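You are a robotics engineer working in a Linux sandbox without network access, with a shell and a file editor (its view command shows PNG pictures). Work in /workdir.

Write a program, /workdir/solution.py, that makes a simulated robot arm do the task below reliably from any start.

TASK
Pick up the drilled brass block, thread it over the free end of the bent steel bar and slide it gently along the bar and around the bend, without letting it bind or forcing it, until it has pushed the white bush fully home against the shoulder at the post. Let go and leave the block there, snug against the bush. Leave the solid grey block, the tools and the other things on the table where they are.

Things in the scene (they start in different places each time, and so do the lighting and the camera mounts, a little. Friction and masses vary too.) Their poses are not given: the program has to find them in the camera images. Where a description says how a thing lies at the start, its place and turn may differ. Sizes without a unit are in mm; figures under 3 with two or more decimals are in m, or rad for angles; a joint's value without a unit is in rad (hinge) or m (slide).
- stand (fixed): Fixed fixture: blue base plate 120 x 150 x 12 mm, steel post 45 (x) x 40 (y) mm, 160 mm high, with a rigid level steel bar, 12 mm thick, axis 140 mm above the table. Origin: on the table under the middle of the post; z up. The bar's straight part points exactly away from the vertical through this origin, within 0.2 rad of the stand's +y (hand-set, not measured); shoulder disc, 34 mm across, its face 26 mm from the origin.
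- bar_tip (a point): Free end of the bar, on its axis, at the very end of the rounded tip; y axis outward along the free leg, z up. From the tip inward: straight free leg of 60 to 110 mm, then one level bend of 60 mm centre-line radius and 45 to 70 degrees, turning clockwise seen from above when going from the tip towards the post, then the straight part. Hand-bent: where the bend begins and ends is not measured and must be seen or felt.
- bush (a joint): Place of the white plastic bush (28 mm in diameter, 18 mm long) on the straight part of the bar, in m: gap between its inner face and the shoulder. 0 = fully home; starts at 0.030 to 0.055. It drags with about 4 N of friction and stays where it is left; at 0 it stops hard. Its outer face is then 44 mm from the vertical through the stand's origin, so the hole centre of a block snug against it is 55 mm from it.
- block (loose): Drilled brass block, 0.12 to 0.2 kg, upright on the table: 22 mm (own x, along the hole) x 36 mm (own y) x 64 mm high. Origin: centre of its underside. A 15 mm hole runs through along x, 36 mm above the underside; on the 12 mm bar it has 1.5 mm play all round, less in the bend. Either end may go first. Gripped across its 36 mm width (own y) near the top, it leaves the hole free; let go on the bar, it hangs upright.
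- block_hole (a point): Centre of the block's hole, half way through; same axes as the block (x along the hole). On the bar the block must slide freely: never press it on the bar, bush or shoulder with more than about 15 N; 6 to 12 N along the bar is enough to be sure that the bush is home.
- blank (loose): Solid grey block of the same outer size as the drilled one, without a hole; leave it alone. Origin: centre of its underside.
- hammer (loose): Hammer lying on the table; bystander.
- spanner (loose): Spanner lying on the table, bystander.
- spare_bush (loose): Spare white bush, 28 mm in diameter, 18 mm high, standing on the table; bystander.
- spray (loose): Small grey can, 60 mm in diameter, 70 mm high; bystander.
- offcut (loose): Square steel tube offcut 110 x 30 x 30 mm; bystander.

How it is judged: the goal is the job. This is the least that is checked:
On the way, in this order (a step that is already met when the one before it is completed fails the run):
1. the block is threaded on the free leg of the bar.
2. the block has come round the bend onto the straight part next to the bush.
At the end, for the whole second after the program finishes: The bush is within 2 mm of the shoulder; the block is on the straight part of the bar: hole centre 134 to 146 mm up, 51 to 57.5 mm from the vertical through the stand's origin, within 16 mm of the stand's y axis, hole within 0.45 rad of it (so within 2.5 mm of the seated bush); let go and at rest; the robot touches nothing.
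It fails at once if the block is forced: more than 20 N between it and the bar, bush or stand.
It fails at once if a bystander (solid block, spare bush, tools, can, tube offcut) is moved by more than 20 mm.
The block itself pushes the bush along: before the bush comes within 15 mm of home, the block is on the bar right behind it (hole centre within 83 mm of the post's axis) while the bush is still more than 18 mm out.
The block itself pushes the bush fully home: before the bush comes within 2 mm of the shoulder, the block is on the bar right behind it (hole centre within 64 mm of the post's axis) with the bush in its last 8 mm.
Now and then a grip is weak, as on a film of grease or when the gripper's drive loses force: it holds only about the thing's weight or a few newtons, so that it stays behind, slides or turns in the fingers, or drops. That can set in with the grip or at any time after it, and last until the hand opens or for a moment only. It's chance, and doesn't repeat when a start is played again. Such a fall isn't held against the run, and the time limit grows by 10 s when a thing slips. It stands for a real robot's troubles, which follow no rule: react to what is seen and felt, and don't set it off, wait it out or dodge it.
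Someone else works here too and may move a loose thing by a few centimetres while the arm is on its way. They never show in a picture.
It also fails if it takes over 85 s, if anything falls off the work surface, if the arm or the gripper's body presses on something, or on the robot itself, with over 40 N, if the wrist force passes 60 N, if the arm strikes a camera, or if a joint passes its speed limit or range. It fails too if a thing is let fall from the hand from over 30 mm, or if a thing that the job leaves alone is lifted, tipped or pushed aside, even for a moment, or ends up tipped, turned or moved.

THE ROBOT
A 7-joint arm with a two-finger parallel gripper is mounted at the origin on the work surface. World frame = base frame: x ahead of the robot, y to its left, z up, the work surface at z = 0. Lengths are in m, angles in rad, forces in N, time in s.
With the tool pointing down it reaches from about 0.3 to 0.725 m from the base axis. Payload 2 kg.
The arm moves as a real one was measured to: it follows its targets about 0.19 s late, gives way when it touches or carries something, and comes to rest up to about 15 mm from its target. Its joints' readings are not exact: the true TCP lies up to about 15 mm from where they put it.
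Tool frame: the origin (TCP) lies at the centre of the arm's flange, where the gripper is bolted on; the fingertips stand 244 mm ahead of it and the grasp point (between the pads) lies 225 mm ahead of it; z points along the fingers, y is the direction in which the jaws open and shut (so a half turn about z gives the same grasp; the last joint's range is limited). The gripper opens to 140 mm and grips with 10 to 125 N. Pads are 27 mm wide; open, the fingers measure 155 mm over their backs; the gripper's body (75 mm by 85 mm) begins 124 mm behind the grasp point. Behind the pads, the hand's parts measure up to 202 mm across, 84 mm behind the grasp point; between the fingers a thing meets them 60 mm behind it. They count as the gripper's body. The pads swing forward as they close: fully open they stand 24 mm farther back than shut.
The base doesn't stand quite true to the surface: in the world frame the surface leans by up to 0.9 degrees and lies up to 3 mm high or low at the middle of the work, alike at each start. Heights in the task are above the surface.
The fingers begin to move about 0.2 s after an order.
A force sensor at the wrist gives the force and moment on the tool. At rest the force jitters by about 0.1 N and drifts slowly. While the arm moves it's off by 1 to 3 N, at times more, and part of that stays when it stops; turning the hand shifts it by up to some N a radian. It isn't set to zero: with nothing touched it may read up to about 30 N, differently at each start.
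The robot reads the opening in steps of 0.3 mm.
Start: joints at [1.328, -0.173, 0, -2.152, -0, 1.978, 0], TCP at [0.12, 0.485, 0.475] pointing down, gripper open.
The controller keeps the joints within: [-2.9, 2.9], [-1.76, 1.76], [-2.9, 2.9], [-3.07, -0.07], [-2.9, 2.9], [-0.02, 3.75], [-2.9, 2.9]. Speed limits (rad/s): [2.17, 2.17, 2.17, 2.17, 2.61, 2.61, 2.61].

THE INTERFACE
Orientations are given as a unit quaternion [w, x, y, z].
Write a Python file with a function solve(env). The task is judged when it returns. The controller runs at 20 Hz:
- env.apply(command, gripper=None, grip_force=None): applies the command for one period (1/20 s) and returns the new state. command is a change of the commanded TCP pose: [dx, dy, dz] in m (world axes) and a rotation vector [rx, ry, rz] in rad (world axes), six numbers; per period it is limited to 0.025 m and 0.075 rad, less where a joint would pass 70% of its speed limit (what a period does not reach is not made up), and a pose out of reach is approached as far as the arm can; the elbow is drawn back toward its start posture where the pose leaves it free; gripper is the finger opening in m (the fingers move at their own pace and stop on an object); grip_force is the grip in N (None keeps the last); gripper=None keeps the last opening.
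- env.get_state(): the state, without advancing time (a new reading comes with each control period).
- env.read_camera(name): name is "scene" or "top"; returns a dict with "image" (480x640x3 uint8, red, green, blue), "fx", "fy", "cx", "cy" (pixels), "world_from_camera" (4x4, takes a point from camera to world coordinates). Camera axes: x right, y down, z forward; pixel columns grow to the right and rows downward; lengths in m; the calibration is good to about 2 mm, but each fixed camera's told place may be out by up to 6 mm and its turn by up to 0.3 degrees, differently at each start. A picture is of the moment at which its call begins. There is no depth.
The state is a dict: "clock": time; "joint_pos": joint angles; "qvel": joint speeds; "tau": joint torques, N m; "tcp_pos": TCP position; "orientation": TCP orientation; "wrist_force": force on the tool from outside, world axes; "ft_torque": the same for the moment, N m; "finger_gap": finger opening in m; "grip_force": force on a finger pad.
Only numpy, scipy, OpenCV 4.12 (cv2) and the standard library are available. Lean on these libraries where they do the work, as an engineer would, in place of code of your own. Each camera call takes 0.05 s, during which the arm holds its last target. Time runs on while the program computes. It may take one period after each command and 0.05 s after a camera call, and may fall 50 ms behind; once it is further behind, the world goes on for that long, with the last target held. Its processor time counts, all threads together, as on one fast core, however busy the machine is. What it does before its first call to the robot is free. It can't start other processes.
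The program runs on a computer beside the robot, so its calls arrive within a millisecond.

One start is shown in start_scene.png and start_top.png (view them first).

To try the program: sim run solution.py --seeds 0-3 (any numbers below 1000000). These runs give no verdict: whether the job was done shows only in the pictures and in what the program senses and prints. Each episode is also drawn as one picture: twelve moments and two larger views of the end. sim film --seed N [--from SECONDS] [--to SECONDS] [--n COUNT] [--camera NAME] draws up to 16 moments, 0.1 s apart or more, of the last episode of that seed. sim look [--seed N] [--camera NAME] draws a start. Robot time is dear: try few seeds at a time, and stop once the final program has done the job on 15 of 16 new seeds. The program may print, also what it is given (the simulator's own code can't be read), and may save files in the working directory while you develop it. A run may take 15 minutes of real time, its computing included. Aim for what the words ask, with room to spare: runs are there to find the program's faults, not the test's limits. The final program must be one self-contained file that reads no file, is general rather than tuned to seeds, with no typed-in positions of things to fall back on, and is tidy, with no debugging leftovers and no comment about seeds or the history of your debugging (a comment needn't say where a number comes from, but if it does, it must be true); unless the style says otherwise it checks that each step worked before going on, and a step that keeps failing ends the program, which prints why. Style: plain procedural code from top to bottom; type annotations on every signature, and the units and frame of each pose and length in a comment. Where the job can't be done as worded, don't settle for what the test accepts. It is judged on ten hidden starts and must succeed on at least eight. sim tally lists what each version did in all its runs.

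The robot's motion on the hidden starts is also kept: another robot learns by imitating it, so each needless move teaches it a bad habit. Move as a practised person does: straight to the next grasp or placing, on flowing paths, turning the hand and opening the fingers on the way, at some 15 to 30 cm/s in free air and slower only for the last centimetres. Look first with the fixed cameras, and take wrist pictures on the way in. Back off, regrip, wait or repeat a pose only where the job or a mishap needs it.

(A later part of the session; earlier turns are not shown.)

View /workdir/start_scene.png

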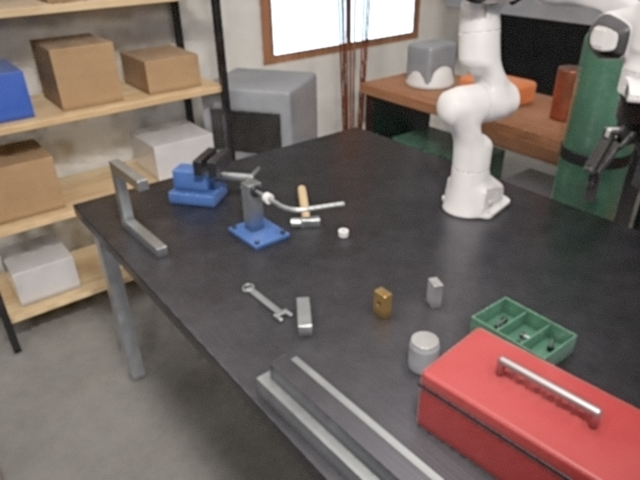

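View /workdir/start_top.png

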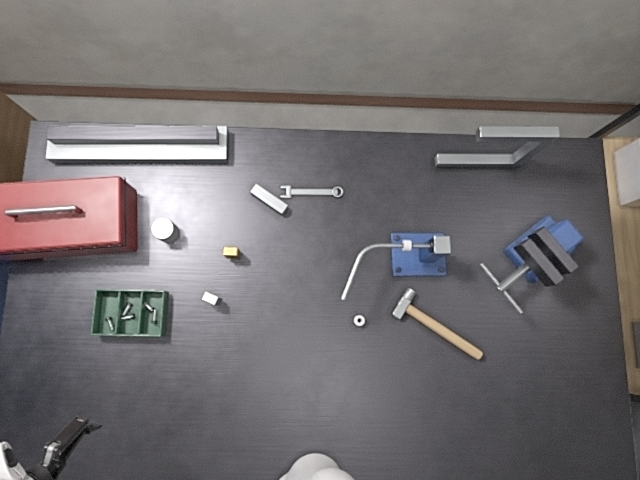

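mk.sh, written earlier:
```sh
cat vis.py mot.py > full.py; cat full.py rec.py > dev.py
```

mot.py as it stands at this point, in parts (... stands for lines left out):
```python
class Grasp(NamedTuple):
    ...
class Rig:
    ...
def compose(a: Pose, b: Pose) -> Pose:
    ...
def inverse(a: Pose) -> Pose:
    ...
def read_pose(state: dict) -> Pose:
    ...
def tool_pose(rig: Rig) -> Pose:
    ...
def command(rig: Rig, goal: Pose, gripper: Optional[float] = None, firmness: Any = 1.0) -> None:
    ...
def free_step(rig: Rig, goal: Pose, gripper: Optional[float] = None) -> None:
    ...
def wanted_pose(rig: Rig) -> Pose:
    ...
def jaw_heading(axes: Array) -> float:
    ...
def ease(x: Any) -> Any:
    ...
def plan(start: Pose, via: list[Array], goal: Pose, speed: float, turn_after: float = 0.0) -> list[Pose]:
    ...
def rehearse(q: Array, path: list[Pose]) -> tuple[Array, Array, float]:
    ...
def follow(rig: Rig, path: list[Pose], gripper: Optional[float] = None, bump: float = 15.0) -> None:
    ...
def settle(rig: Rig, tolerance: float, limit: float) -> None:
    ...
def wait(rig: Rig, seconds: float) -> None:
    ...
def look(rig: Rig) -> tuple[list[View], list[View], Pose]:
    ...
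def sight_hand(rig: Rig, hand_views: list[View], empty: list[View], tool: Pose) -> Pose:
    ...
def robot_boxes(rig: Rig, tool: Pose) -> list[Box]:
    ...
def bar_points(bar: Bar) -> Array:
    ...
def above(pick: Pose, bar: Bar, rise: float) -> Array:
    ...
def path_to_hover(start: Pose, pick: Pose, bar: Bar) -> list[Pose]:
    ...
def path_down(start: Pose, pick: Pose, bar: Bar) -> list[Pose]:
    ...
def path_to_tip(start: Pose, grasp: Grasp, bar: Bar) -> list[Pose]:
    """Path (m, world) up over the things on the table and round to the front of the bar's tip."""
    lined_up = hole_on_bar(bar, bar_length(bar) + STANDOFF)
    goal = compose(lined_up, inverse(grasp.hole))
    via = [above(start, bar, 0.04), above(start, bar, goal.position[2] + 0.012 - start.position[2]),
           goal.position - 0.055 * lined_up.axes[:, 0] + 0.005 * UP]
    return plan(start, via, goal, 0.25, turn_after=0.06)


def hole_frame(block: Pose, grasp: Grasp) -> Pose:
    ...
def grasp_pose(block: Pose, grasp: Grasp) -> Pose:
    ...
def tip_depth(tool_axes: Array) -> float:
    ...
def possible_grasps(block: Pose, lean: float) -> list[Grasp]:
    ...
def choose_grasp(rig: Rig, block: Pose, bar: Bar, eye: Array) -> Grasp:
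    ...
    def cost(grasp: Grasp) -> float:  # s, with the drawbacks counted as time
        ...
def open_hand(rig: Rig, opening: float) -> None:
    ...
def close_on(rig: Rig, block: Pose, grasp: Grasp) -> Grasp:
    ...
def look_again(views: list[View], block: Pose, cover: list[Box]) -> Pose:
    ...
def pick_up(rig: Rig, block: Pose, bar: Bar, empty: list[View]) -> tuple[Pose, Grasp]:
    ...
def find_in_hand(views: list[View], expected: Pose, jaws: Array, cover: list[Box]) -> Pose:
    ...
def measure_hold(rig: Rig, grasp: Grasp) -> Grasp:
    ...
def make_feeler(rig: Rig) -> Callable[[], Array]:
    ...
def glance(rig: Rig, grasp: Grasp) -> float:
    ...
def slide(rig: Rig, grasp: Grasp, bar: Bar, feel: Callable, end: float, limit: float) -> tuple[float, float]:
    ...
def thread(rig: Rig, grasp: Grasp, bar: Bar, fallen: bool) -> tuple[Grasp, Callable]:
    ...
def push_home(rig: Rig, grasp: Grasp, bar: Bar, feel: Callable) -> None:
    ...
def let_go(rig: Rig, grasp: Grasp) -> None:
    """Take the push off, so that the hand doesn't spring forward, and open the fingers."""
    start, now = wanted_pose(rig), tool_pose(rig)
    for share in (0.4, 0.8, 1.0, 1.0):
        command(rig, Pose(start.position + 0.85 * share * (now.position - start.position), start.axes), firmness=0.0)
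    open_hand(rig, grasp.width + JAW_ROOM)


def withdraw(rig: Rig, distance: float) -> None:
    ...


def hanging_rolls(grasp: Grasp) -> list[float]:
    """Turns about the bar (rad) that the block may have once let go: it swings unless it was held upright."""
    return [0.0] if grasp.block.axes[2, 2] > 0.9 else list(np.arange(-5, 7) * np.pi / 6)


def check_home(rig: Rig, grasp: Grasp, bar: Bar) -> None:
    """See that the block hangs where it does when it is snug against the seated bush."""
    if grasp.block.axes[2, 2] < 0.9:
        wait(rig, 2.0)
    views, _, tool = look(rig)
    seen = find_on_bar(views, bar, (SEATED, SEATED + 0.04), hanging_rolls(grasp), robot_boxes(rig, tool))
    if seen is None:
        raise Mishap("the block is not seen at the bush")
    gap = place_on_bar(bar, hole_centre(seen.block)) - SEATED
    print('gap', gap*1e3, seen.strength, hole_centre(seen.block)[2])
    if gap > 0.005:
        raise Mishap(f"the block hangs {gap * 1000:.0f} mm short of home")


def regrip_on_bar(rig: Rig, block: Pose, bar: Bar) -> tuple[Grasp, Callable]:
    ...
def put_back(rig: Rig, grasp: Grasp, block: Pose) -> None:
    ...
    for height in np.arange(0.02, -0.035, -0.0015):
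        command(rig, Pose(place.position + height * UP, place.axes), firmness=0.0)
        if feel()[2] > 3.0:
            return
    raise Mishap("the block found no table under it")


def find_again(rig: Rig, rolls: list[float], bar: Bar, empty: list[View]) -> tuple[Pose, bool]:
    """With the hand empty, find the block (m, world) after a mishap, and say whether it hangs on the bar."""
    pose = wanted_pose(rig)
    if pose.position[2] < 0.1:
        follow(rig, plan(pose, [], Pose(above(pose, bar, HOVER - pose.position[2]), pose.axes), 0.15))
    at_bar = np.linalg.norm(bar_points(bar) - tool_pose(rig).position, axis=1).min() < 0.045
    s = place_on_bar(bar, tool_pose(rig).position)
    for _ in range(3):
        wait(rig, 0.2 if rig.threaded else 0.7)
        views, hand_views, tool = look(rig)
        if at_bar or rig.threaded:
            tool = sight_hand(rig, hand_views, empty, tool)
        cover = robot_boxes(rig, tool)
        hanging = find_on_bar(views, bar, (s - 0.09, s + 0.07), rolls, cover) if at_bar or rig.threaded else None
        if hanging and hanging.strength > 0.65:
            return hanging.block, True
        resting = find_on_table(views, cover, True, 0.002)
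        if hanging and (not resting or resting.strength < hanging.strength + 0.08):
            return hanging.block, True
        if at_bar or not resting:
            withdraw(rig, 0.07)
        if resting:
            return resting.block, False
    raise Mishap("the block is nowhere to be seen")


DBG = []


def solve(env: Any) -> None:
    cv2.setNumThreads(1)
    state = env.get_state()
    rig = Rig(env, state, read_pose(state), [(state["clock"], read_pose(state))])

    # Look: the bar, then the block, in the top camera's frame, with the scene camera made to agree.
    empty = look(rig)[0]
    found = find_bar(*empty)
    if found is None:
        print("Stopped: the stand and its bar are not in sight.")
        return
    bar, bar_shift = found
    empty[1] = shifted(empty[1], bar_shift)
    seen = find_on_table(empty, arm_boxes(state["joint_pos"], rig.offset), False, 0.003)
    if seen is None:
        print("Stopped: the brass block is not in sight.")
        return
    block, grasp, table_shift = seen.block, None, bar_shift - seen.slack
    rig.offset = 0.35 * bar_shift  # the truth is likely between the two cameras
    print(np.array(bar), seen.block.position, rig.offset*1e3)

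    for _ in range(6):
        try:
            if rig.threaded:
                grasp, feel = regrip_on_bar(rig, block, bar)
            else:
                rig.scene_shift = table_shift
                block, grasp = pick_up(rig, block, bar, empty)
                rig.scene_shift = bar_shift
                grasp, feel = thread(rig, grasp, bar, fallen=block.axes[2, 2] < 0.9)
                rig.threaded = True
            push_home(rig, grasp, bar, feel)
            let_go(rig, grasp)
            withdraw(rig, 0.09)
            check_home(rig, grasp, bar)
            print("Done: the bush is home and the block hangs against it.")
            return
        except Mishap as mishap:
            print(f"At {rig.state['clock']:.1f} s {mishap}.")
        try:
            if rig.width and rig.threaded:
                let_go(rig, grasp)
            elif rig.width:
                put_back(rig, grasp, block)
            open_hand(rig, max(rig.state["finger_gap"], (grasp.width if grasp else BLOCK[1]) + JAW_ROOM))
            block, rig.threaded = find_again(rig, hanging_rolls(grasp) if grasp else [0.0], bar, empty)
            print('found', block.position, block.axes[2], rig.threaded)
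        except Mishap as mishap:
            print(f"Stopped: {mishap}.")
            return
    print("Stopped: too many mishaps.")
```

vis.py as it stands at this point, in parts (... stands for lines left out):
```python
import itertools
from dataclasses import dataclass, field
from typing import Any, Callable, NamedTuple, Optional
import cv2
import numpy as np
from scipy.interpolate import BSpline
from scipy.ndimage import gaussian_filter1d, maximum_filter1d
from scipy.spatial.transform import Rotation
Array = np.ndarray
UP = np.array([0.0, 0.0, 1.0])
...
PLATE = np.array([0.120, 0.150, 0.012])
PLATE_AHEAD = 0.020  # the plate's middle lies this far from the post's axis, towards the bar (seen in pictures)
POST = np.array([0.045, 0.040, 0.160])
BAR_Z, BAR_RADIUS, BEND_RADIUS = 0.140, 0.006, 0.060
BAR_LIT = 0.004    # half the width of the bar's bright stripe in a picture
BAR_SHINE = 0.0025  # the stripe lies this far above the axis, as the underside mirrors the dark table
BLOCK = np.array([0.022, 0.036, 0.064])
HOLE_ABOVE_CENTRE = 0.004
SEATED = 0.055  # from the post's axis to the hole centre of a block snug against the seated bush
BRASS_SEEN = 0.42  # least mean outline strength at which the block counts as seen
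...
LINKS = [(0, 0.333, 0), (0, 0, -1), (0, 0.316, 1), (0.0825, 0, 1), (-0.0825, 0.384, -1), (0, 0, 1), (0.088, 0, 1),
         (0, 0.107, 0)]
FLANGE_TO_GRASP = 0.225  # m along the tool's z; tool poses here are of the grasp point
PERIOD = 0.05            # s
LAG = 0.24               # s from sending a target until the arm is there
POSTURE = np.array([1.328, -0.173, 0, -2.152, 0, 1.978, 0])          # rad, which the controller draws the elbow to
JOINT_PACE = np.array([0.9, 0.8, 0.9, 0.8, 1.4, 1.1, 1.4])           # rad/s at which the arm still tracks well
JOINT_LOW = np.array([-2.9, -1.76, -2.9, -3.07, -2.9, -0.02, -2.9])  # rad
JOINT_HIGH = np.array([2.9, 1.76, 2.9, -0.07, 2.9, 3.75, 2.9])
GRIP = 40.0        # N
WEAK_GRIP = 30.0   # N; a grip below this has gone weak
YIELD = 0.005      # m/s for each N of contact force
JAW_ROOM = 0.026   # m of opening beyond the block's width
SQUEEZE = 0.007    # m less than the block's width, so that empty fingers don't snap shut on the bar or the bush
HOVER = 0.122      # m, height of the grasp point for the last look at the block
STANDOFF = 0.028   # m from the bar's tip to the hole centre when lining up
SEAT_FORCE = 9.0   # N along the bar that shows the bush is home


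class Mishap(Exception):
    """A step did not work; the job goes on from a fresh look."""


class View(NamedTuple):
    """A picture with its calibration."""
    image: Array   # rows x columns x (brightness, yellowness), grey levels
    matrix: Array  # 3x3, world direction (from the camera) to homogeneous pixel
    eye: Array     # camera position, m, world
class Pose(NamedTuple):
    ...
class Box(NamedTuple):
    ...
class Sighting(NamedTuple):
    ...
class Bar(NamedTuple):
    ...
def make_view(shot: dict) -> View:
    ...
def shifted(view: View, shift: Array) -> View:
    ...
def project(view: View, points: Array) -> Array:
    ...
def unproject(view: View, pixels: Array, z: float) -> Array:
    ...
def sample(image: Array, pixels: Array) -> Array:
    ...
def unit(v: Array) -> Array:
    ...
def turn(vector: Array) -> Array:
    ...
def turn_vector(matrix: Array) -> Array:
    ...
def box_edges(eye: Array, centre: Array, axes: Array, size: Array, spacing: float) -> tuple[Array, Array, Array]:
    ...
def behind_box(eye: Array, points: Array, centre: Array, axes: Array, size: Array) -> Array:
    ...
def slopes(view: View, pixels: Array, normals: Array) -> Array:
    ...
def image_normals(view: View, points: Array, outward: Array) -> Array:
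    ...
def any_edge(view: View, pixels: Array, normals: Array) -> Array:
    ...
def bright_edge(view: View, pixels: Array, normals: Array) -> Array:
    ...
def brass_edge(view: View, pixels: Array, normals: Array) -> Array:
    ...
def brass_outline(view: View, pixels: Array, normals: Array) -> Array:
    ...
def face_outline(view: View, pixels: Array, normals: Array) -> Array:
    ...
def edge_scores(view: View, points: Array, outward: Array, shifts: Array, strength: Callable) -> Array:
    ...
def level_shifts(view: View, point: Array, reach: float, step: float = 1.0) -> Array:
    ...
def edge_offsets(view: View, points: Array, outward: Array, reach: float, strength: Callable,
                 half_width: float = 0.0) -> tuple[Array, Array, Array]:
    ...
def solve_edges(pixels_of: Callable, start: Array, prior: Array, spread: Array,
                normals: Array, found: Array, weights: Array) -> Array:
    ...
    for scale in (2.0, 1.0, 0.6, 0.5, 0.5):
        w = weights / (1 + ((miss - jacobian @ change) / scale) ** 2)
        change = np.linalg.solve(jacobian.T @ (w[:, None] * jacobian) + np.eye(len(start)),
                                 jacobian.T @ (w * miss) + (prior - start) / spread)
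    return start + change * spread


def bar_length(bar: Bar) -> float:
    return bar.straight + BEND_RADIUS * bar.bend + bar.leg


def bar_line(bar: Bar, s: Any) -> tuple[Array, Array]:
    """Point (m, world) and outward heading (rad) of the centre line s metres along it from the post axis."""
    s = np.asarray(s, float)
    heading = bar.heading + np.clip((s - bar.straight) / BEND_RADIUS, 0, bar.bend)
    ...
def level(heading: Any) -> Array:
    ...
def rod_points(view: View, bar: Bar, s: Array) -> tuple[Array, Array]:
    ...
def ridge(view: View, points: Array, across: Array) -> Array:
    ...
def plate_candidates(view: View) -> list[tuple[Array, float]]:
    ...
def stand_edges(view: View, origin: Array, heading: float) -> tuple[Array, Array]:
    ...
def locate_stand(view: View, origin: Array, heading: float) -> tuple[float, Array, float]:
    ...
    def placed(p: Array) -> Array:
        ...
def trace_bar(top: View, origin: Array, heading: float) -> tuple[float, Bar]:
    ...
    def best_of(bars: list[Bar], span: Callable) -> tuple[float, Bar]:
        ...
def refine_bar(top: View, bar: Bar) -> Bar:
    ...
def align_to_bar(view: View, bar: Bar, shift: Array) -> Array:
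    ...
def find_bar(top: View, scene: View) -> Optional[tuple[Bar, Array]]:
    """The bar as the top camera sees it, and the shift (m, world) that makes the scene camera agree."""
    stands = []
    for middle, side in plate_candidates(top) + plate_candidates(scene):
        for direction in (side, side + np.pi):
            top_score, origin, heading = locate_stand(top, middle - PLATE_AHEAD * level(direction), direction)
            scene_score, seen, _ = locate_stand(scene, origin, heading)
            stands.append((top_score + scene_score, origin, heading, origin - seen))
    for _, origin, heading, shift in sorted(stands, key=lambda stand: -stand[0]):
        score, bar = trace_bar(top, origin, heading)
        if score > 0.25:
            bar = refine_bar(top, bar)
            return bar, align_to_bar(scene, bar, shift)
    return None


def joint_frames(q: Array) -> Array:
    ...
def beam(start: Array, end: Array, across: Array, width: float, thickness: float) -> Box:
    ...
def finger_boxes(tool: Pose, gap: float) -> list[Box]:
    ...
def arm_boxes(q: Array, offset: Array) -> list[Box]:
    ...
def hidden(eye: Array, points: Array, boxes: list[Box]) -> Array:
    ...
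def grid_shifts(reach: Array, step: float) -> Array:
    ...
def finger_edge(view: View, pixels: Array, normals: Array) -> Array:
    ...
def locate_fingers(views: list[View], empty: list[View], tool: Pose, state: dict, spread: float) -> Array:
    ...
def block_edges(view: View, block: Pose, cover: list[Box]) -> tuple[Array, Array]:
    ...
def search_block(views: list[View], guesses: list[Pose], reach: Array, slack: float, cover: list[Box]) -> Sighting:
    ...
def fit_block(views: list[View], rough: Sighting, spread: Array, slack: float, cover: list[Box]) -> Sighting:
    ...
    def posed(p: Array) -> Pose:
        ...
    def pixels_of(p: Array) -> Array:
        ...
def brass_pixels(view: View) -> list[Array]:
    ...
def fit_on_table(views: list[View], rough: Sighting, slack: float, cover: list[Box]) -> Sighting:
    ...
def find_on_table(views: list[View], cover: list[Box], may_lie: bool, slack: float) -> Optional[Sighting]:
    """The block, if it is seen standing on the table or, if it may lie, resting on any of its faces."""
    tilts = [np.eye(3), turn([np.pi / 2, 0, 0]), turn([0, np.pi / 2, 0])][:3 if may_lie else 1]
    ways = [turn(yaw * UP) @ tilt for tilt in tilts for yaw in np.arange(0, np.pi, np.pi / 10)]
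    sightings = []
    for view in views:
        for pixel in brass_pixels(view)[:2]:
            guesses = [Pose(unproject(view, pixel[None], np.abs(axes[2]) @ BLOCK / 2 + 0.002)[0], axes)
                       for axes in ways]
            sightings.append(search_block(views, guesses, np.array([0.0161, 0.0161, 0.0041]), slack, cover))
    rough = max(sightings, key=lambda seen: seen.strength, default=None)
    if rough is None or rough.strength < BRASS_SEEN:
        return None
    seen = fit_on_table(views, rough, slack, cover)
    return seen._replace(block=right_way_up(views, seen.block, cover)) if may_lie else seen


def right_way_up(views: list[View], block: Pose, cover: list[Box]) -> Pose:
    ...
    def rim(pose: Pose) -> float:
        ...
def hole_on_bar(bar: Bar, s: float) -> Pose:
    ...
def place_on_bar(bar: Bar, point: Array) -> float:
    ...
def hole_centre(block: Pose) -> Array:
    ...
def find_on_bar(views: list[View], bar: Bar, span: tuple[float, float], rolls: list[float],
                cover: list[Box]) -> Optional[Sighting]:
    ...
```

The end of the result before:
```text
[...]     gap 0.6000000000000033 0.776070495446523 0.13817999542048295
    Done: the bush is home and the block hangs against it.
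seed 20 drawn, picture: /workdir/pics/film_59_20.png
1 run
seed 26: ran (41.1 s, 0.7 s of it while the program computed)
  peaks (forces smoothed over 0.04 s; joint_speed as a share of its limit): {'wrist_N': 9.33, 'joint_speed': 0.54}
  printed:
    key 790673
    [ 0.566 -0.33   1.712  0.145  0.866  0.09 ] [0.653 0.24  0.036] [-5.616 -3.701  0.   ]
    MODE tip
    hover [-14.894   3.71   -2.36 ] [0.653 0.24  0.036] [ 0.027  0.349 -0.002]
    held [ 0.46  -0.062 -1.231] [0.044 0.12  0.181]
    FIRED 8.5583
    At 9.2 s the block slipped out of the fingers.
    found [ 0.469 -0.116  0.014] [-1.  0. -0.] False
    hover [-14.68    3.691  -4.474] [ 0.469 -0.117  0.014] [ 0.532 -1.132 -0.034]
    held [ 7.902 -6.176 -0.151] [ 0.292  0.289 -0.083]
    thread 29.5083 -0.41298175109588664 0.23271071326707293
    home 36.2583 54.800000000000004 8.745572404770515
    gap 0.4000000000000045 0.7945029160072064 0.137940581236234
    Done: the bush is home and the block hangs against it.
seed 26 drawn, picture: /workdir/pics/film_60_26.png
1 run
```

```bash
cd /workdir; python3 - <<'E'
s=open('mot.py').read()
s=s.replace('''    via = [above(start, bar, 0.04), above(start, bar, goal.position[2] + 0.012 - start.position[2]),
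           goal.position - 0.055 * lined_up.axes[:, 0] + 0.005 * UP]''','''    aside = np.clip(0.15 * (start.position - goal.position) @ lined_up.axes[:, 1], -0.03, 0.03)
    via = [above(start, bar, 0.04), above(start, bar, goal.position[2] + 0.012 - start.position[2]),
           goal.position + lined_up.axes @ [-0.055, aside, 0.005]]''')
s=s.replace('''    start, now = wanted_pose(rig), tool_pose(rig)
    for share''','''    start, now, rig.width = wanted_pose(rig), tool_pose(rig), 0.0
    for share''')
s=s.replace("empty: list[View]) -> tuple[Pose, bool]:","empty: list[View]) -> Optional[tuple[Pose, bool]]:").replace('''    raise Mishap("the block is nowhere to be seen")''','''    return None''')
s=s.replace("def find_again",'''def empty_hand(rig: Rig, grasp: Optional[Grasp], block: Pose) -> None:
    """After a mishap, open the hand where that is safe: on the bar, or where the block (m, world) was picked up."""
    if rig.width and rig.threaded:
        let_go(rig, grasp)
    elif rig.width:
        put_back(rig, grasp, block)
    open_hand(rig, max(rig.state["finger_gap"], (grasp.width if grasp else BLOCK[1]) + JAW_ROOM))


def find_again''')
i=s.index("def solve")
s=s[:i]+'''def solve(env: Any) -> None:
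    """Do the job, printing each mishap and how it ended."""
    cv2.setNumThreads(1)
    state = env.get_state()
    rig = Rig(env, state, read_pose(state), [(state["clock"], read_pose(state))])

    # Find the bar and the block, and the shifts (m, world) that make the scene camera agree with the top one at each.
    empty = look(rig)[0]
    found = find_bar(*empty)
    if found is None:
        print("Stopped: the stand and its bar are not in sight.")
        return
    bar, bar_shift = found
    empty[1] = shifted(empty[1], bar_shift)
    seen = find_on_table(empty, arm_boxes(state["joint_pos"], rig.offset), False, 0.003)
    if seen is None:
        print("Stopped: the brass block is not in sight.")
        return
    block, table_shift, grasp = seen.block, bar_shift - seen.slack, None
    rig.offset = USUAL_OFFSET + 0.35 * bar_shift  # a first guess: the truth is likely between the two cameras
    print(np.array(bar), seen.block.position, rig.offset*1e3)

    for attempt in range(ATTEMPTS):
        try:
            if attempt > 0:
                empty_hand(rig, grasp, block)
                rig.scene_shift = bar_shift if rig.threaded else table_shift
                whereabouts = find_again(rig, hanging_rolls(grasp) if grasp else [0.0], bar, empty)
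                if whereabouts is None:
                    print("Stopped: the block is nowhere to be seen.")
                    return
                block, rig.threaded = whereabouts
                print('found', block.position, block.axes[2], rig.threaded)

            if rig.threaded:
                grasp, feel = regrip_on_bar(rig, block, bar)
            else:
                rig.scene_shift = table_shift
                block, grasp = pick_up(rig, block, bar, empty)
                rig.scene_shift = bar_shift
                grasp, feel = thread(rig, grasp, bar, fallen=block.axes[2, 2] < 0.9)
                rig.threaded = True

            push_home(rig, grasp, bar, feel)
            let_go(rig, grasp)
            withdraw(rig, 0.09)
            gap = check_home(rig, grasp, bar)
            print(f"Done: the bush stopped hard, and the block is seen {gap * 1000:+.1f} mm from its home.")
            return
        except Mishap as mishap:
            print(f"At {rig.state['clock']:.1f} s {mishap}.")
    print(f"Stopped: {ATTEMPTS} attempts ended in the mishaps above.")
'''
s=s.replace('''bar: Bar) -> None:
    """See that the block hangs where it does when it is snug against the seated bush."""''','''bar: Bar) -> float:
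    """See that the block hangs where it does when snug against the seated bush. Returns how far (m) short of that
    it is seen, which is good to a few mm."""''').replace('''mm short of home")
''','''mm short of home")
    return gap
''')
open('mot.py','w').write(s)
s=open('vis.py').read()
s=s.replace("0.0221","0.0241").replace("\n\nclass Mishap","ATTEMPTS = 7\n\n\nclass Mishap").replace("POSTURE =","USUAL_OFFSET = np.array([-0.007, 0.002, -0.002])  # m, world: where the fingers are mostly seen, less their reading\nPOSTURE =")
open('vis.py','w').write(s)
E
sh mk.sh; python3 t8.py | tail -n +6; cat full.py
```

```text
10 [0.418 0.383 0.034] [0.595 0.166] G -20 tool 160 sp 0.59 mar 4 0.75 cl 17 q3 0.3 68 39 39 0.05 1.0
21 [0.617 0.385 0.034] [0.583 0.048] G 106 tool 106 sp 0.79 mar 4 0.59 cl 17 q3 0.4 83 79 88 0.05 1.0
24 [0.648 0.302 0.034] [0.573 0.05 ] G 89 tool 89 sp 0.85 mar 4 0.51 cl 17 q3 0.5 87 67 79 0.05 1.0
35 [0.586 0.237 0.034] [0.578 0.127] G 59 tool 59 sp 0.87 mar 4 0.67 cl 8 q3 0.5 85 66 79 0.06 1.0
67 [0.61  0.31  0.034] [0.543 0.06 ] G 77 tool 77 sp 0.75 mar 4 0.53 cl 17 q3 0.5 84 66 77 0.06 1.0
111 [0.583 0.324 0.034] [ 0.425 -0.078] G -79 tool 101 sp 0.63 mar 4 0.07 cl 17 q3 0.4 81 60 72 0.06 1.0
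113 [0.549 0.341 0.034] [0.55  0.105] G 79 tool 79 sp 0.76 mar 4 0.58 cl 17 q3 0.5 78 66 77 0.06 1.0
141 [0.481 0.29  0.034] [0.406 0.038] G -34 tool 146 sp 0.49 mar 4 0.05 cl 17 q3 0.4 74 42 44 0.05 1.0
import itertools
from dataclasses import dataclass, field
from typing import Any, Callable, NamedTuple, Optional

import cv2
import numpy as np
from scipy.interpolate import BSpline
from scipy.ndimage import gaussian_filter1d, maximum_filter1d
from scipy.spatial.transform import Rotation

Array = np.ndarray
UP = np.array([0.0, 0.0, 1.0])

# Sizes from the task description, m.
PLATE = np.array([0.120, 0.150, 0.012])
PLATE_AHEAD = 0.020  # the plate's middle lies this far from the post's axis, towards the bar (seen in pictures)
POST = np.array([0.045, 0.040, 0.160])
BAR_Z, BAR_RADIUS, BEND_RADIUS = 0.140, 0.006, 0.060
BAR_LIT = 0.004    # half the width of the bar's bright stripe in a picture
BAR_SHINE = 0.0025  # the stripe lies this far above the axis, as the underside mirrors the dark table
BLOCK = np.array([0.022, 0.036, 0.064])
HOLE_ABOVE_CENTRE = 0.004
SEATED = 0.055  # from the post's axis to the hole centre of a block snug against the seated bush

BRASS_SEEN = 0.42  # least mean outline strength at which the block counts as seen

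# The arm: a (m), d (m) and twist (quarter turns) of each link.
LINKS = [(0, 0.333, 0), (0, 0, -1), (0, 0.316, 1), (0.0825, 0, 1), (-0.0825, 0.384, -1), (0, 0, 1), (0.088, 0, 1),
         (0, 0.107, 0)]
FLANGE_TO_GRASP = 0.225  # m along the tool's z; tool poses here are of the grasp point
PERIOD = 0.05            # s
LAG = 0.24               # s from sending a target until the arm is there
USUAL_OFFSET = np.array([-0.007, 0.002, -0.002])  # m, world: where the fingers are mostly seen, less their reading
POSTURE = np.array([1.328, -0.173, 0, -2.152, 0, 1.978, 0])          # rad, which the controller draws the elbow to
JOINT_PACE = np.array([0.9, 0.8, 0.9, 0.8, 1.4, 1.1, 1.4])           # rad/s at which the arm still tracks well
JOINT_LOW = np.array([-2.9, -1.76, -2.9, -3.07, -2.9, -0.02, -2.9])  # rad
JOINT_HIGH = np.array([2.9, 1.76, 2.9, -0.07, 2.9, 3.75, 2.9])

GRIP = 40.0        # N
WEAK_GRIP = 30.0   # N; a grip below this has gone weak
YIELD = 0.005      # m/s for each N of contact force
JAW_ROOM = 0.026   # m of opening beyond the block's width
SQUEEZE = 0.007    # m less than the block's width, so that empty fingers don't snap shut on the bar or the bush
HOVER = 0.122      # m, height of the grasp point for the last look at the block
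STANDOFF = 0.028   # m from the bar's tip to the hole centre when lining up
SEAT_FORCE = 9.0   # N along the bar that shows the bush is home
ATTEMPTS = 7


class Mishap(Exception):
    """A step did not work; the job goes on from a fresh look."""


class View(NamedTuple):
    """A picture with its calibration."""
    image: Array   # rows x columns x (brightness, yellowness), grey levels
    matrix: Array  # 3x3, world direction (from the camera) to homogeneous pixel
    eye: Array     # camera position, m, world


class Pose(NamedTuple):
    position: Array  # m
    axes: Array      # 3x3, the frame's axes as columns


class Box(NamedTuple):
    centre: Array  # m, world
    axes: Array    # 3x3, the box's axes as columns, world
    size: Array    # m


class Sighting(NamedTuple):
    """The block as seen in a pair of pictures."""
    strength: float  # mean edge strength along its outline
    block: Pose      # its centre and axes, world
    slack: Array     # how far beside that the scene camera sees it, m, world


class Bar(NamedTuple):
    """Centre line of the bar in the level plane z = BAR_Z, world frame."""
    x: float         # post axis, m
    y: float
    heading: float   # direction of the straight part away from the post, rad about z
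    straight: float  # from the post axis to the bend, m
    bend: float      # rad, counterclockwise going outward
    leg: float       # free leg, m


def make_view(shot: dict) -> View:
    red, green, blue = cv2.split(shot["image"])
    image = cv2.merge([cv2.cvtColor(shot["image"], cv2.COLOR_RGB2GRAY).astype(np.float32),
                       cv2.subtract(cv2.min(red, green), blue, dtype=cv2.CV_32F)])
    lens = np.array([[shot["fx"], 0, shot["cx"]], [0, shot["fy"], shot["cy"]], [0, 0, 1]])
    pose = np.asarray(shot["world_from_camera"])
    return View(image, lens @ pose[:3, :3].T, pose[:3, 3])


def shifted(view: View, shift: Array) -> View:
    """The same picture with the camera moved by shift (m, world)."""
    return view._replace(eye=view.eye + shift)


def project(view: View, points: Array) -> Array:
    """World points (m) to pixels."""
    h = (points - view.eye) @ view.matrix.T
    return h[..., :2] / h[..., 2:]


def unproject(view: View, pixels: Array, z: float) -> Array:
    """Pixels to the world points (m) at height z."""
    rays = np.c_[pixels, np.ones(len(pixels))] @ np.linalg.inv(view.matrix).T
    return view.eye + rays * ((z - view.eye[2]) / rays[:, 2:])


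def sample(image: Array, pixels: Array) -> Array:
    """Image values at fractional pixels, an array of shape (..., n, 2)."""
    grid = pixels.reshape(-1, pixels.shape[-2], 2).astype(np.float32)
    values = cv2.remap(image, grid, None, cv2.INTER_LINEAR, borderMode=cv2.BORDER_REPLICATE)
    return values.reshape(pixels.shape[:-1] + image.shape[2:])


def unit(v: Array) -> Array:
    return v / (np.linalg.norm(v, axis=-1, keepdims=True) + 1e-12)


def turn(vector: Array) -> Array:
    """Rotation matrix of a rotation vector (rad)."""
    return cv2.Rodrigues(np.array(vector, float))[0]


def turn_vector(matrix: Array) -> Array:
    """Rotation vector (rad) of a rotation matrix."""
    return cv2.Rodrigues(np.ascontiguousarray(matrix))[0][:, 0]


def box_edges(eye: Array, centre: Array, axes: Array, size: Array, spacing: float) -> tuple[Array, Array, Array]:
    """Points along the edges of a box that the eye sees (m, world), a direction out of the box across
    the edge at each, and whether the edge is part of the outline."""
    local_eye = (eye - centre) @ axes
    points, outward, outline = [], [], []
    for i, j, k in ((0, 1, 2), (1, 2, 0), (2, 0, 1)):
        count = max(2, round(size[i] / spacing))
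        for sj, sk in itertools.product((-1, 1), repeat=2):
            seen_j, seen_k = sj * local_eye[j] > size[j] / 2, sk * local_eye[k] > size[k] / 2
            if seen_j or seen_k:
                p = np.empty((count, 3))
                p[:, i], p[:, j], p[:, k] = np.linspace(-0.5, 0.5, count + 2)[1:-1], sj / 2, sk / 2
                across = np.cross(np.eye(3)[i], p[0] * size - local_eye)
                across = unit(across) * np.sign(across[j] * sj + across[k] * sk)
                points.append(p * size)
                outward.append(np.tile(across, (count, 1)))
                outline.append(np.full(count, seen_j != seen_k))
    return centre + np.vstack(points) @ axes.T, np.vstack(outward) @ axes.T, np.concatenate(outline)


def behind_box(eye: Array, points: Array, centre: Array, axes: Array, size: Array) -> Array:
    """Which of the world points a box hides from the eye."""
    start, ray = (points - centre) @ axes, (eye - points) @ axes + 1e-12
    a, b = (-size / 2 - start) / ray, (size / 2 - start) / ray
    return np.maximum(np.minimum(a, b).max(-1), 0) < np.maximum(a, b).min(-1)


def slopes(view: View, pixels: Array, normals: Array) -> Array:
    """Change of brightness and of colour per pixel along the image directions normals."""
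    return (sample(view.image, pixels + 0.6 * normals) - sample(view.image, pixels - 0.6 * normals)) / 1.2


def image_normals(view: View, points: Array, outward: Array) -> Array:
    return unit(project(view, points + 0.001 * outward) - project(view, points))


def any_edge(view: View, pixels: Array, normals: Array) -> Array:
    slope = slopes(view, pixels, normals)
    return np.sqrt(np.hypot(slope[..., 0], 0.7 * slope[..., 1]) + 1)


def bright_edge(view: View, pixels: Array, normals: Array) -> Array:
    """Edge strength of a thing that is more likely brighter than what is behind it."""
    slope = slopes(view, pixels, normals)[..., 0]
    return np.sqrt(np.maximum(-slope, 0.4 * slope) + 1)


def brass_edge(view: View, pixels: Array, normals: Array) -> Array:
    """Edge strength of a thing that is yellower than what is behind it, or at least of another brightness."""
    slope = slopes(view, pixels, normals)
    contrast = np.minimum(np.abs(slope[..., 0]), 40)
    return np.sqrt(np.maximum(-slope[..., 1], 0) * (1 + 0.1 * contrast) + 0.3 * contrast + 1)


def brass_outline(view: View, pixels: Array, normals: Array) -> Array:
    """About 1 where there is brass inside an edge and none outside, whatever the light."""
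    inner, outer = sample(view.image, pixels - 1.7 * normals), sample(view.image, pixels + 1.7 * normals)
    brass_in, brass_out = (np.clip(side[..., 1] / (side[..., 0] + 30) / 0.2, 0, 1.2) for side in (inner, outer))
    contrast = np.abs(inner[..., 0] - outer[..., 0]) / (inner[..., 0] + outer[..., 0] + 30)
    return brass_in - brass_out + 0.3 * np.minimum(contrast / 0.15, 1)


def face_outline(view: View, pixels: Array, normals: Array) -> Array:
    """About 1 at the edge of the block's upper face, which is brighter than its sides."""
    return np.tanh((brass_edge(view, pixels, normals) - 1) / 4)


def edge_scores(view: View, points: Array, outward: Array, shifts: Array, strength: Callable) -> Array:
    """Summed edge strength under the model points for each of the trial shifts (m, world)."""
    normals = image_normals(view, points, outward)
    middle = points.mean(0)
    moves = project(view, middle + shifts) - project(view, middle)
    low, high = np.floor(moves.reshape(-1, 2).min(0)), np.ceil(moves.reshape(-1, 2).max(0))
    grid = np.stack(np.meshgrid(np.arange(low[0], high[0] + 1), np.arange(low[1], high[1] + 1)), -1)
    table = strength(view, project(view, points) + grid[:, :, None], normals).sum(-1)
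    return sample(table.astype(np.float32), moves - low)


def level_shifts(view: View, point: Array, reach: float, step: float = 1.0) -> Array:
    """Level shifts (m, world) that move a point over a square grid of pixels, reach pixels each way."""
    line = np.arange(-reach, reach + step / 2, step)
    grid = np.stack(np.meshgrid(line, line), -1).reshape(-1, 2)
    return unproject(view, project(view, point) + grid, point[2]) - point


def edge_offsets(view: View, points: Array, outward: Array, reach: float, strength: Callable,
                 half_width: float = 0.0) -> tuple[Array, Array, Array]:
    """Image normals, the pixels of the edge found within reach (pixels) along each, and their weights.
    With half_width (m) the points lie on the centre line of a rod, and both its sides are sought."""
    pixels, normals = project(view, points), image_normals(view, points, outward)
    steps = np.arange(-reach, reach + 0.01, 0.125)
    trial = pixels[:, None] + steps[:, None] * normals[:, None]
    if half_width:
        side = (project(view, points + half_width * outward) - pixels)[:, None]
        score = (strength(view, trial + side, normals[:, None]) + strength(view, trial - side, -normals[:, None])) / 2
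    else:
        score = strength(view, trial, normals[:, None])
    score = cv2.GaussianBlur(score, (13, 1), 3.0, borderType=cv2.BORDER_REPLICATE)
    best = np.argmax(score * (1 - 0.2 * (steps / reach) ** 2), axis=1)
    rows = np.arange(len(points))
    near = np.clip(best[:, None] + np.arange(-6, 7), 0, len(steps) - 1)
    best = near[rows, np.argmax(score[rows[:, None], near], axis=1)]
    weights = np.clip((score[rows, best] - 1.5) / 1.5, 0, 1) * (best > 0) * (best < len(steps) - 1)
    return normals, trial[rows, best], weights


def solve_edges(pixels_of: Callable, start: Array, prior: Array, spread: Array,
                normals: Array, found: Array, weights: Array) -> Array:
    """Parameters that bring the model's pixels onto the edges found, near prior (standard deviations: spread)."""
    base = pixels_of(start)
    jacobian = np.stack([((pixels_of(start + 1e-3 * d) - base) * normals).sum(1) / 1e-3 for d in np.diag(spread)], 1)
    miss = ((found - base) * normals).sum(1)
    change = np.zeros(len(start))
    for scale in (2.0, 1.0, 0.6, 0.5, 0.5):
        w = weights / (1 + ((miss - jacobian @ change) / scale) ** 2)
        change = np.linalg.solve(jacobian.T @ (w[:, None] * jacobian) + np.eye(len(start)),
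                                 jacobian.T @ (w * miss) + (prior - start) / spread)
    return start + change * spread


def bar_length(bar: Bar) -> float:
    return bar.straight + BEND_RADIUS * bar.bend + bar.leg


def bar_line(bar: Bar, s: Any) -> tuple[Array, Array]:
    """Point (m, world) and outward heading (rad) of the centre line s metres along it from the post axis."""
    s = np.asarray(s, float)
    heading = bar.heading + np.clip((s - bar.straight) / BEND_RADIUS, 0, bar.bend)
    inner, outer = np.minimum(s, bar.straight), np.maximum(s - bar.straight - BEND_RADIUS * bar.bend, 0)
    c0, s0, c1, s1 = np.cos(bar.heading), np.sin(bar.heading), np.cos(heading), np.sin(heading)
    x = bar.x + inner * c0 + BEND_RADIUS * (s1 - s0) + outer * c1
    y = bar.y + inner * s0 - BEND_RADIUS * (c1 - c0) + outer * s1
    return np.stack([x, y, np.full_like(x, BAR_Z)], -1), heading


def level(heading: Any) -> Array:
    """Level unit vector of a heading (rad)."""
    return np.stack([np.cos(heading), np.sin(heading), np.zeros_like(heading)], -1)


def rod_points(view: View, bar: Bar, s: Array) -> tuple[Array, Array]:
    """Centre-line points (m, world) and the directions from them to the bar's outline in this view."""
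    points, heading = bar_line(bar, s)
    return points + BAR_SHINE * UP, unit(np.cross(level(heading), points - view.eye))


def ridge(view: View, points: Array, across: Array) -> Array:
    """How much the picture looks like a rod at each centre-line point: about 0 to 1."""
    mid, left, right = (sample(view.image, project(view, points + d * across))[..., 0] for d in (0, 0.008, -0.008))
    brighter, darker = mid - np.maximum(left, right), np.minimum(left, right) - mid
    contrast = np.maximum(np.maximum(brighter, 0.4 * darker), 0)
    return contrast / (contrast + 30)


def plate_candidates(view: View) -> list[tuple[Array, float]]:
    """Middle (m, world, on the table) and heading of the long side (rad) of the blue patches most like the plate."""
< truncated lines 300-980 >
...gh.strength, turned.strength)
    if turned.strength > rough.strength + 0.05:
        rough, loose = turned, 0.15
    if rough.strength < BRASS_SEEN:
        raise Mishap("the block is not seen in the fingers")
    spread = np.r_[np.full(3, 0.004), np.maximum(loose * np.abs(jaws @ expected.axes), 0.02)]
    return fit_block(views, rough, spread, 0.002, cover).block


def measure_hold(rig: Rig, grasp: Grasp) -> Grasp:
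    """Look at the held block, correct rig.offset by where it is and return the grasp with the turn it has."""
    _, views, tool = look(rig)
    expected = compose(tool, grasp.hole)
    block = find_in_hand(views, compose(expected, grasp.block), tool.axes[:, 1], robot_boxes(rig, tool))
    hole = hole_frame(block, grasp)
    print('held', (hole.position - expected.position)*1e3, np.degrees(turn_vector(expected.axes.T@hole.axes)))
    rig.offset = rig.offset + hole.position - expected.position
    return grasp._replace(hole=Pose(grasp.hole.position, tool.axes.T @ hole.axes))


def make_feeler(rig: Rig) -> Callable[[], Array]:
    """A function that gives the contact force (N, world), zeroed on the latest readings in free air. Part of the
    sensor's zero turns with the hand; that part is fitted to all the readings in free air and left out."""
    axes, forces, laden = map(np.array, zip(*rig.free))
    terms = np.concatenate([axes, np.broadcast_to(np.eye(3), axes.shape), laden[:, None, None] * UP[:, None]], 2)
    terms = terms.reshape(-1, 7)
    turning = np.linalg.solve(terms.T @ terms + np.diag([1, 1, 1, 0, 0, 0, 1e-3]), terms.T @ forces.ravel())[:3]
    zero = (forces - axes @ turning)[-6:].mean(0)
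    return lambda: rig.state["wrist_force"] - read_pose(rig.state).axes @ turning - zero


def glance(rig: Rig, grasp: Grasp) -> float:
    """How far (m) ahead of its reckoned place on the bar the top camera sees the held block; 0 if it is hidden."""
    tool = tool_pose(rig)
    hole, cover = compose(tool, grasp.hole), robot_boxes(rig, tool)
    view = make_view(rig.env.read_camera("top"))
    points, outward = block_edges(view, compose(hole, grasp.block), cover)
    if len(points) < 10:
        print('  glance', len(points))
        return 0.0
    shifts = grid_shifts(np.array([0.0141, 0.0041, 0.0]), 0.0005) - [0.008, 0, 0]
    scores = edge_scores(view, points, outward, shifts @ hole.axes.T, face_outline) / len(points)
    print('  glance', len(points), round(float(scores.max()),2), shifts[scores.argmax()]*1e3)
    return float(shifts[scores.argmax(), 0]) if scores.max() > 0.6 else 0.0


def slide(rig: Rig, grasp: Grasp, bar: Bar, feel: Callable, end: float, limit: float) -> tuple[float, float]:
    """Push the block along the bar until its hole is end metres from the post's axis, or limit (N) no longer moves it.
    The hand yields to sideways forces and turns with the bar, so that the block doesn't bind. The joint readings
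    drift as the hand turns, so from the bend on the block is followed by sight. Returns the place reached (m) and
    the push there (N)."""
    tip, bend = bar_length(bar), (bar.straight, bar_length(bar) - bar.leg)
    places = [SEATED + 0.004, SEATED + 0.02, bend[0] - 0.005, bend[0] + 0.005, bend[1] + 0.005, bend[1] + 0.025,
              tip - 0.015, tip + 0.003]
    speeds = [0.016, 0.05, 0.05, 0.032, 0.035, 0.07, 0.07, 0.022]  # m/s at those places
    s = place_on_bar(bar, compose(wanted_pose(rig), grasp.hole).position)  # where the hole is sent, m
    force, recent, weak, sighted = np.zeros(3), [], 0, np.inf
    for _ in range(400):
        reached = place_on_bar(bar, compose(tool_pose(rig), grasp.hole).position)
        ahead = hole_on_bar(bar, reached).axes[:, 0]
        force = force + 0.6 * (feel() - force)
        push = -force @ ahead
        side = force + push * ahead
        sideways = np.linalg.norm(side)
        recent = recent[-5:] + [(rig.state["clock"], read_pose(rig.state).position, push)]
        speed = (recent[-1][1] - recent[0][1]) @ ahead / max(recent[-1][0] - recent[0][0], 0.05)
        DBG.append((rig.state['clock'], s, reached, push, side @ np.cross(UP, ahead), side[2], rig.pace, np.degrees(turn_vector(hole_on_bar(bar, reached).axes.T @ compose(tool_pose(rig), grasp.hole).axes))[2], *rig.offset, rig.state['grip_force']))
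        if reached < end or (len(recent) == 6 and speed < 0.0016 and np.mean([r[2] for r in recent]) > limit - 1):
            return reached, push
        weak = weak + 1 if rig.state["grip_force"] < WEAK_GRIP else 0
        if weak > 3 and reached < tip - 0.02:
            raise Mishap("the grip has gone weak")

        period = PERIOD
        if SEATED + 0.012 < reached < min(bend[1], sighted - 0.016):
            lead = 0.8 * glance(rig, grasp)
            if lead < -0.007:
                raise Mishap("the block stayed behind in the fingers")
            rig.offset, s, reached = rig.offset + lead * ahead, s - lead, reached - lead
            sighted, period = reached, 2 * PERIOD

        rig.offset = rig.offset - period * YIELD * side * max(0.0, 1 - 0.7 / (sideways + 1e-9))
        cruise = np.interp(reached - LAG * rig.pace, places, speeds) * np.clip(1.5 - sideways / 6, 0, 1)
        rig.pace = min(rig.pace + 0.008, cruise, 1.4 * YIELD * (limit - push))
        s -= period * rig.pace
        soon = reached - (LAG + period - 0.07) * np.clip(speed, 0, max(rig.pace, 0))
        hole = Pose(hole_on_bar(bar, s).position, hole_on_bar(bar, soon).axes)
        firmness = np.repeat([max(0.0, 1 - np.linalg.norm(force) / 2.5), 0.4], 3)
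        command(rig, compose(hole, inverse(grasp.hole)), firmness=firmness)
    raise Mishap("the block makes no headway")


def thread(rig: Rig, grasp: Grasp, bar: Bar, fallen: bool) -> tuple[Grasp, Callable]:
    """Carry the block to the bar, line it up by sight and slip the hole over the tip, which centres it.
    If the tip meets the block's face instead, try beside that spot; for a block that had fallen over, first where
    the hole is if its ends were mistaken. Returns the grasp and the feeler."""
    tip = bar_length(bar)
    lined_up = hole_on_bar(bar, tip + STANDOFF)
    follow(rig, path_to_tip(wanted_pose(rig), grasp, bar))
    aims = [(0, 0, 0), (0, 0, 0.005), (0, 0, -0.005), (0, 0.005, 0), (0, -0.005, 0)]  # m, hole frame
    if fallen:
        aims.insert(1, 2 * HOLE_ABOVE_CENTRE * grasp.block.axes[:, 2])
    for aim in aims:
        settle(rig, 0.004, 0.3)
        grasp = measure_hold(rig, grasp)
        rig.offset = rig.offset - lined_up.axes @ aim
        follow(rig, plan(wanted_pose(rig), [], compose(hole_on_bar(bar, tip + 0.019), inverse(grasp.hole)), 0.05))
        settle(rig, 0.0025, 0.4)
        feel, rig.pace = make_feeler(rig), 0.0
        reached, push = slide(rig, grasp, bar, feel, tip + 0.001, 6.0)
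        print('thread', rig.state['clock'], (reached - tip)*1e3, push)
        if reached < tip + 0.001 and push < 2.5:
            return grasp, feel
        rig.target = read_pose(rig.state)
        follow(rig, plan(wanted_pose(rig), [], compose(lined_up, inverse(grasp.hole)), 0.06))
    raise Mishap("the hole does not find the tip")


def push_home(rig: Rig, grasp: Grasp, bar: Bar, feel: Callable) -> None:
    """Slide the block round the bend and push the bush until it stops against the shoulder."""
    reached, push = slide(rig, grasp, bar, feel, SEATED - 0.012, SEAT_FORCE)
    print('home', rig.state['clock'], reached*1e3, push)
    if reached < SEATED - 0.012:
        raise Mishap("the block stayed behind in the fingers")
    if reached > SEATED + 0.008:
        raise Mishap("the block stuck on the way")


def let_go(rig: Rig, grasp: Grasp) -> None:
    """Take the push off, so that the hand doesn't spring forward, and open the fingers."""
    start, now, rig.width = wanted_pose(rig), tool_pose(rig), 0.0
    for share in (0.4, 0.8, 1.0, 1.0):
        command(rig, Pose(start.position + 0.85 * share * (now.position - start.position), start.axes), firmness=0.0)
    open_hand(rig, grasp.width + JAW_ROOM)


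def withdraw(rig: Rig, distance: float) -> None:
    """Draw the hand back along its own axis by distance (m)."""
    pose = wanted_pose(rig)
    follow(rig, plan(pose, [], Pose(pose.position - distance * pose.axes[:, 2], pose.axes), 0.2))


def hanging_rolls(grasp: Grasp) -> list[float]:
    """Turns about the bar (rad) that the block may have once let go: it swings unless it was held upright."""
    return [0.0] if grasp.block.axes[2, 2] > 0.9 else list(np.arange(-5, 7) * np.pi / 6)


def check_home(rig: Rig, grasp: Grasp, bar: Bar) -> float:
    """See that the block hangs where it does when snug against the seated bush. Returns how far (m) short of that
    it is seen, which is good to a few mm."""
    if grasp.block.axes[2, 2] < 0.9:
        wait(rig, 2.0)
    views, _, tool = look(rig)
    seen = find_on_bar(views, bar, (SEATED, SEATED + 0.04), hanging_rolls(grasp), robot_boxes(rig, tool))
    if seen is None:
        raise Mishap("the block is not seen at the bush")
    gap = place_on_bar(bar, hole_centre(seen.block)) - SEATED
    print('gap', gap*1e3, seen.strength, hole_centre(seen.block)[2])
    if gap > 0.005:
        raise Mishap(f"the block hangs {gap * 1000:.0f} mm short of home")
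    return gap


def regrip_on_bar(rig: Rig, block: Pose, bar: Bar) -> tuple[Grasp, Callable]:
    """Take hold of the block (m, world) where it hangs on the bar. Returns the grasp and the feeler."""
    hole, now = hole_on_bar(bar, place_on_bar(bar, hole_centre(block))), tool_pose(rig)
    quarter = turn([round(turn_vector(hole.axes.T @ block.axes)[0] / (np.pi / 2)) * np.pi / 2, 0, 0])
    block = Pose(hole.position - 0.0015 * UP - HOLE_ABOVE_CENTRE * (hole.axes @ quarter)[:, 2], hole.axes @ quarter)
    grasp = max(possible_grasps(block, 0.48), key=lambda g: np.trace(grasp_pose(block, g).axes.T @ now.axes))
    open_hand(rig, grasp.width + JAW_ROOM)
    follow(rig, plan(wanted_pose(rig), [], grasp_pose(block, grasp), 0.1), bump=8.0)
    settle(rig, 0.0015, 0.6)
    wait(rig, 0.15)
    feel, rig.pace = make_feeler(rig), 0.0
    return close_on(rig, block, grasp), feel


def put_back(rig: Rig, grasp: Grasp, block: Pose) -> None:
    """Set the held block down where it was picked up (block: m, world), feeling for the table."""
    start, place = wanted_pose(rig), grasp_pose(block, grasp)
    via = [start.position - 0.05 * compose(start, grasp.hole).axes[:, 0], np.r_[place.position[:2], 0.17],
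           place.position + 0.07 * UP]
    follow(rig, plan(start, via, Pose(place.position + 0.02 * UP, place.axes), 0.2), bump=8.0)
    wait(rig, 0.4)
    feel = make_feeler(rig)
    for height in np.arange(0.02, -0.035, -0.0015):
        command(rig, Pose(place.position + height * UP, place.axes), firmness=0.0)
        if feel()[2] > 3.0:
            return
    raise Mishap("the block found no table under it")


def empty_hand(rig: Rig, grasp: Optional[Grasp], block: Pose) -> None:
    """After a mishap, open the hand where that is safe: on the bar, or where the block (m, world) was picked up."""
    if rig.width and rig.threaded:
        let_go(rig, grasp)
    elif rig.width:
        put_back(rig, grasp, block)
    open_hand(rig, max(rig.state["finger_gap"], (grasp.width if grasp else BLOCK[1]) + JAW_ROOM))


def find_again(rig: Rig, rolls: list[float], bar: Bar, empty: list[View]) -> Optional[tuple[Pose, bool]]:
    """With the hand empty, find the block (m, world) after a mishap, and say whether it hangs on the bar."""
    pose = wanted_pose(rig)
    if pose.position[2] < 0.1:
        follow(rig, plan(pose, [], Pose(above(pose, bar, HOVER - pose.position[2]), pose.axes), 0.15))
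    at_bar = np.linalg.norm(bar_points(bar) - tool_pose(rig).position, axis=1).min() < 0.045
    s = place_on_bar(bar, tool_pose(rig).position)
    for _ in range(3):
        wait(rig, 0.2 if rig.threaded else 0.7)
        views, hand_views, tool = look(rig)
        if at_bar or rig.threaded:
            tool = sight_hand(rig, hand_views, empty, tool)
        cover = robot_boxes(rig, tool)
        hanging = find_on_bar(views, bar, (s - 0.09, s + 0.07), rolls, cover) if at_bar or rig.threaded else None
        if hanging and hanging.strength > 0.65:
            return hanging.block, True
        resting = find_on_table(views, cover, True, 0.002)
        if hanging and (not resting or resting.strength < hanging.strength + 0.08):
            return hanging.block, True
        if at_bar or not resting:
            withdraw(rig, 0.07)
        if resting:
            return resting.block, False
    return None


DBG = []


def solve(env: Any) -> None:
    """Do the job, printing each mishap and how it ended."""
    cv2.setNumThreads(1)
    state = env.get_state()
    rig = Rig(env, state, read_pose(state), [(state["clock"], read_pose(state))])

    # Find the bar and the block, and the shifts (m, world) that make the scene camera agree with the top one at each.
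    empty = look(rig)[0]
    found = find_bar(*empty)
    if found is None:
        print("Stopped: the stand and its bar are not in sight.")
        return
    bar, bar_shift = found
    empty[1] = shifted(empty[1], bar_shift)
    seen = find_on_table(empty, arm_boxes(state["joint_pos"], rig.offset), False, 0.003)
    if seen is None:
        print("Stopped: the brass block is not in sight.")
        return
    block, table_shift, grasp = seen.block, bar_shift - seen.slack, None
    rig.offset = USUAL_OFFSET + 0.35 * bar_shift  # a first guess: the truth is likely between the two cameras
    print(np.array(bar), seen.block.position, rig.offset*1e3)

    for attempt in range(ATTEMPTS):
        try:
            if attempt > 0:
                empty_hand(rig, grasp, block)
                rig.scene_shift = bar_shift if rig.threaded else table_shift
                whereabouts = find_again(rig, hanging_rolls(grasp) if grasp else [0.0], bar, empty)
                if whereabouts is None:
                    print("Stopped: the block is nowhere to be seen.")
                    return
                block, rig.threaded = whereabouts
                print('found', block.position, block.axes[2], rig.threaded)

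            if rig.threaded:
                grasp, feel = regrip_on_bar(rig, block, bar)
            else:
                rig.scene_shift = table_shift
                block, grasp = pick_up(rig, block, bar, empty)
                rig.scene_shift = bar_shift
                grasp, feel = thread(rig, grasp, bar, fallen=block.axes[2, 2] < 0.9)
                rig.threaded = True

            push_home(rig, grasp, bar, feel)
            let_go(rig, grasp)
            withdraw(rig, 0.09)
            gap = check_home(rig, grasp, bar)
            print(f"Done: the bush stopped hard, and the block is seen {gap * 1000:+.1f} mm from its home.")
            return
        except Mishap as mishap:
            print(f"At {rig.state['clock']:.1f} s {mishap}.")
    print(f"Stopped: {ATTEMPTS} attempts ended in the mishaps above.")
```

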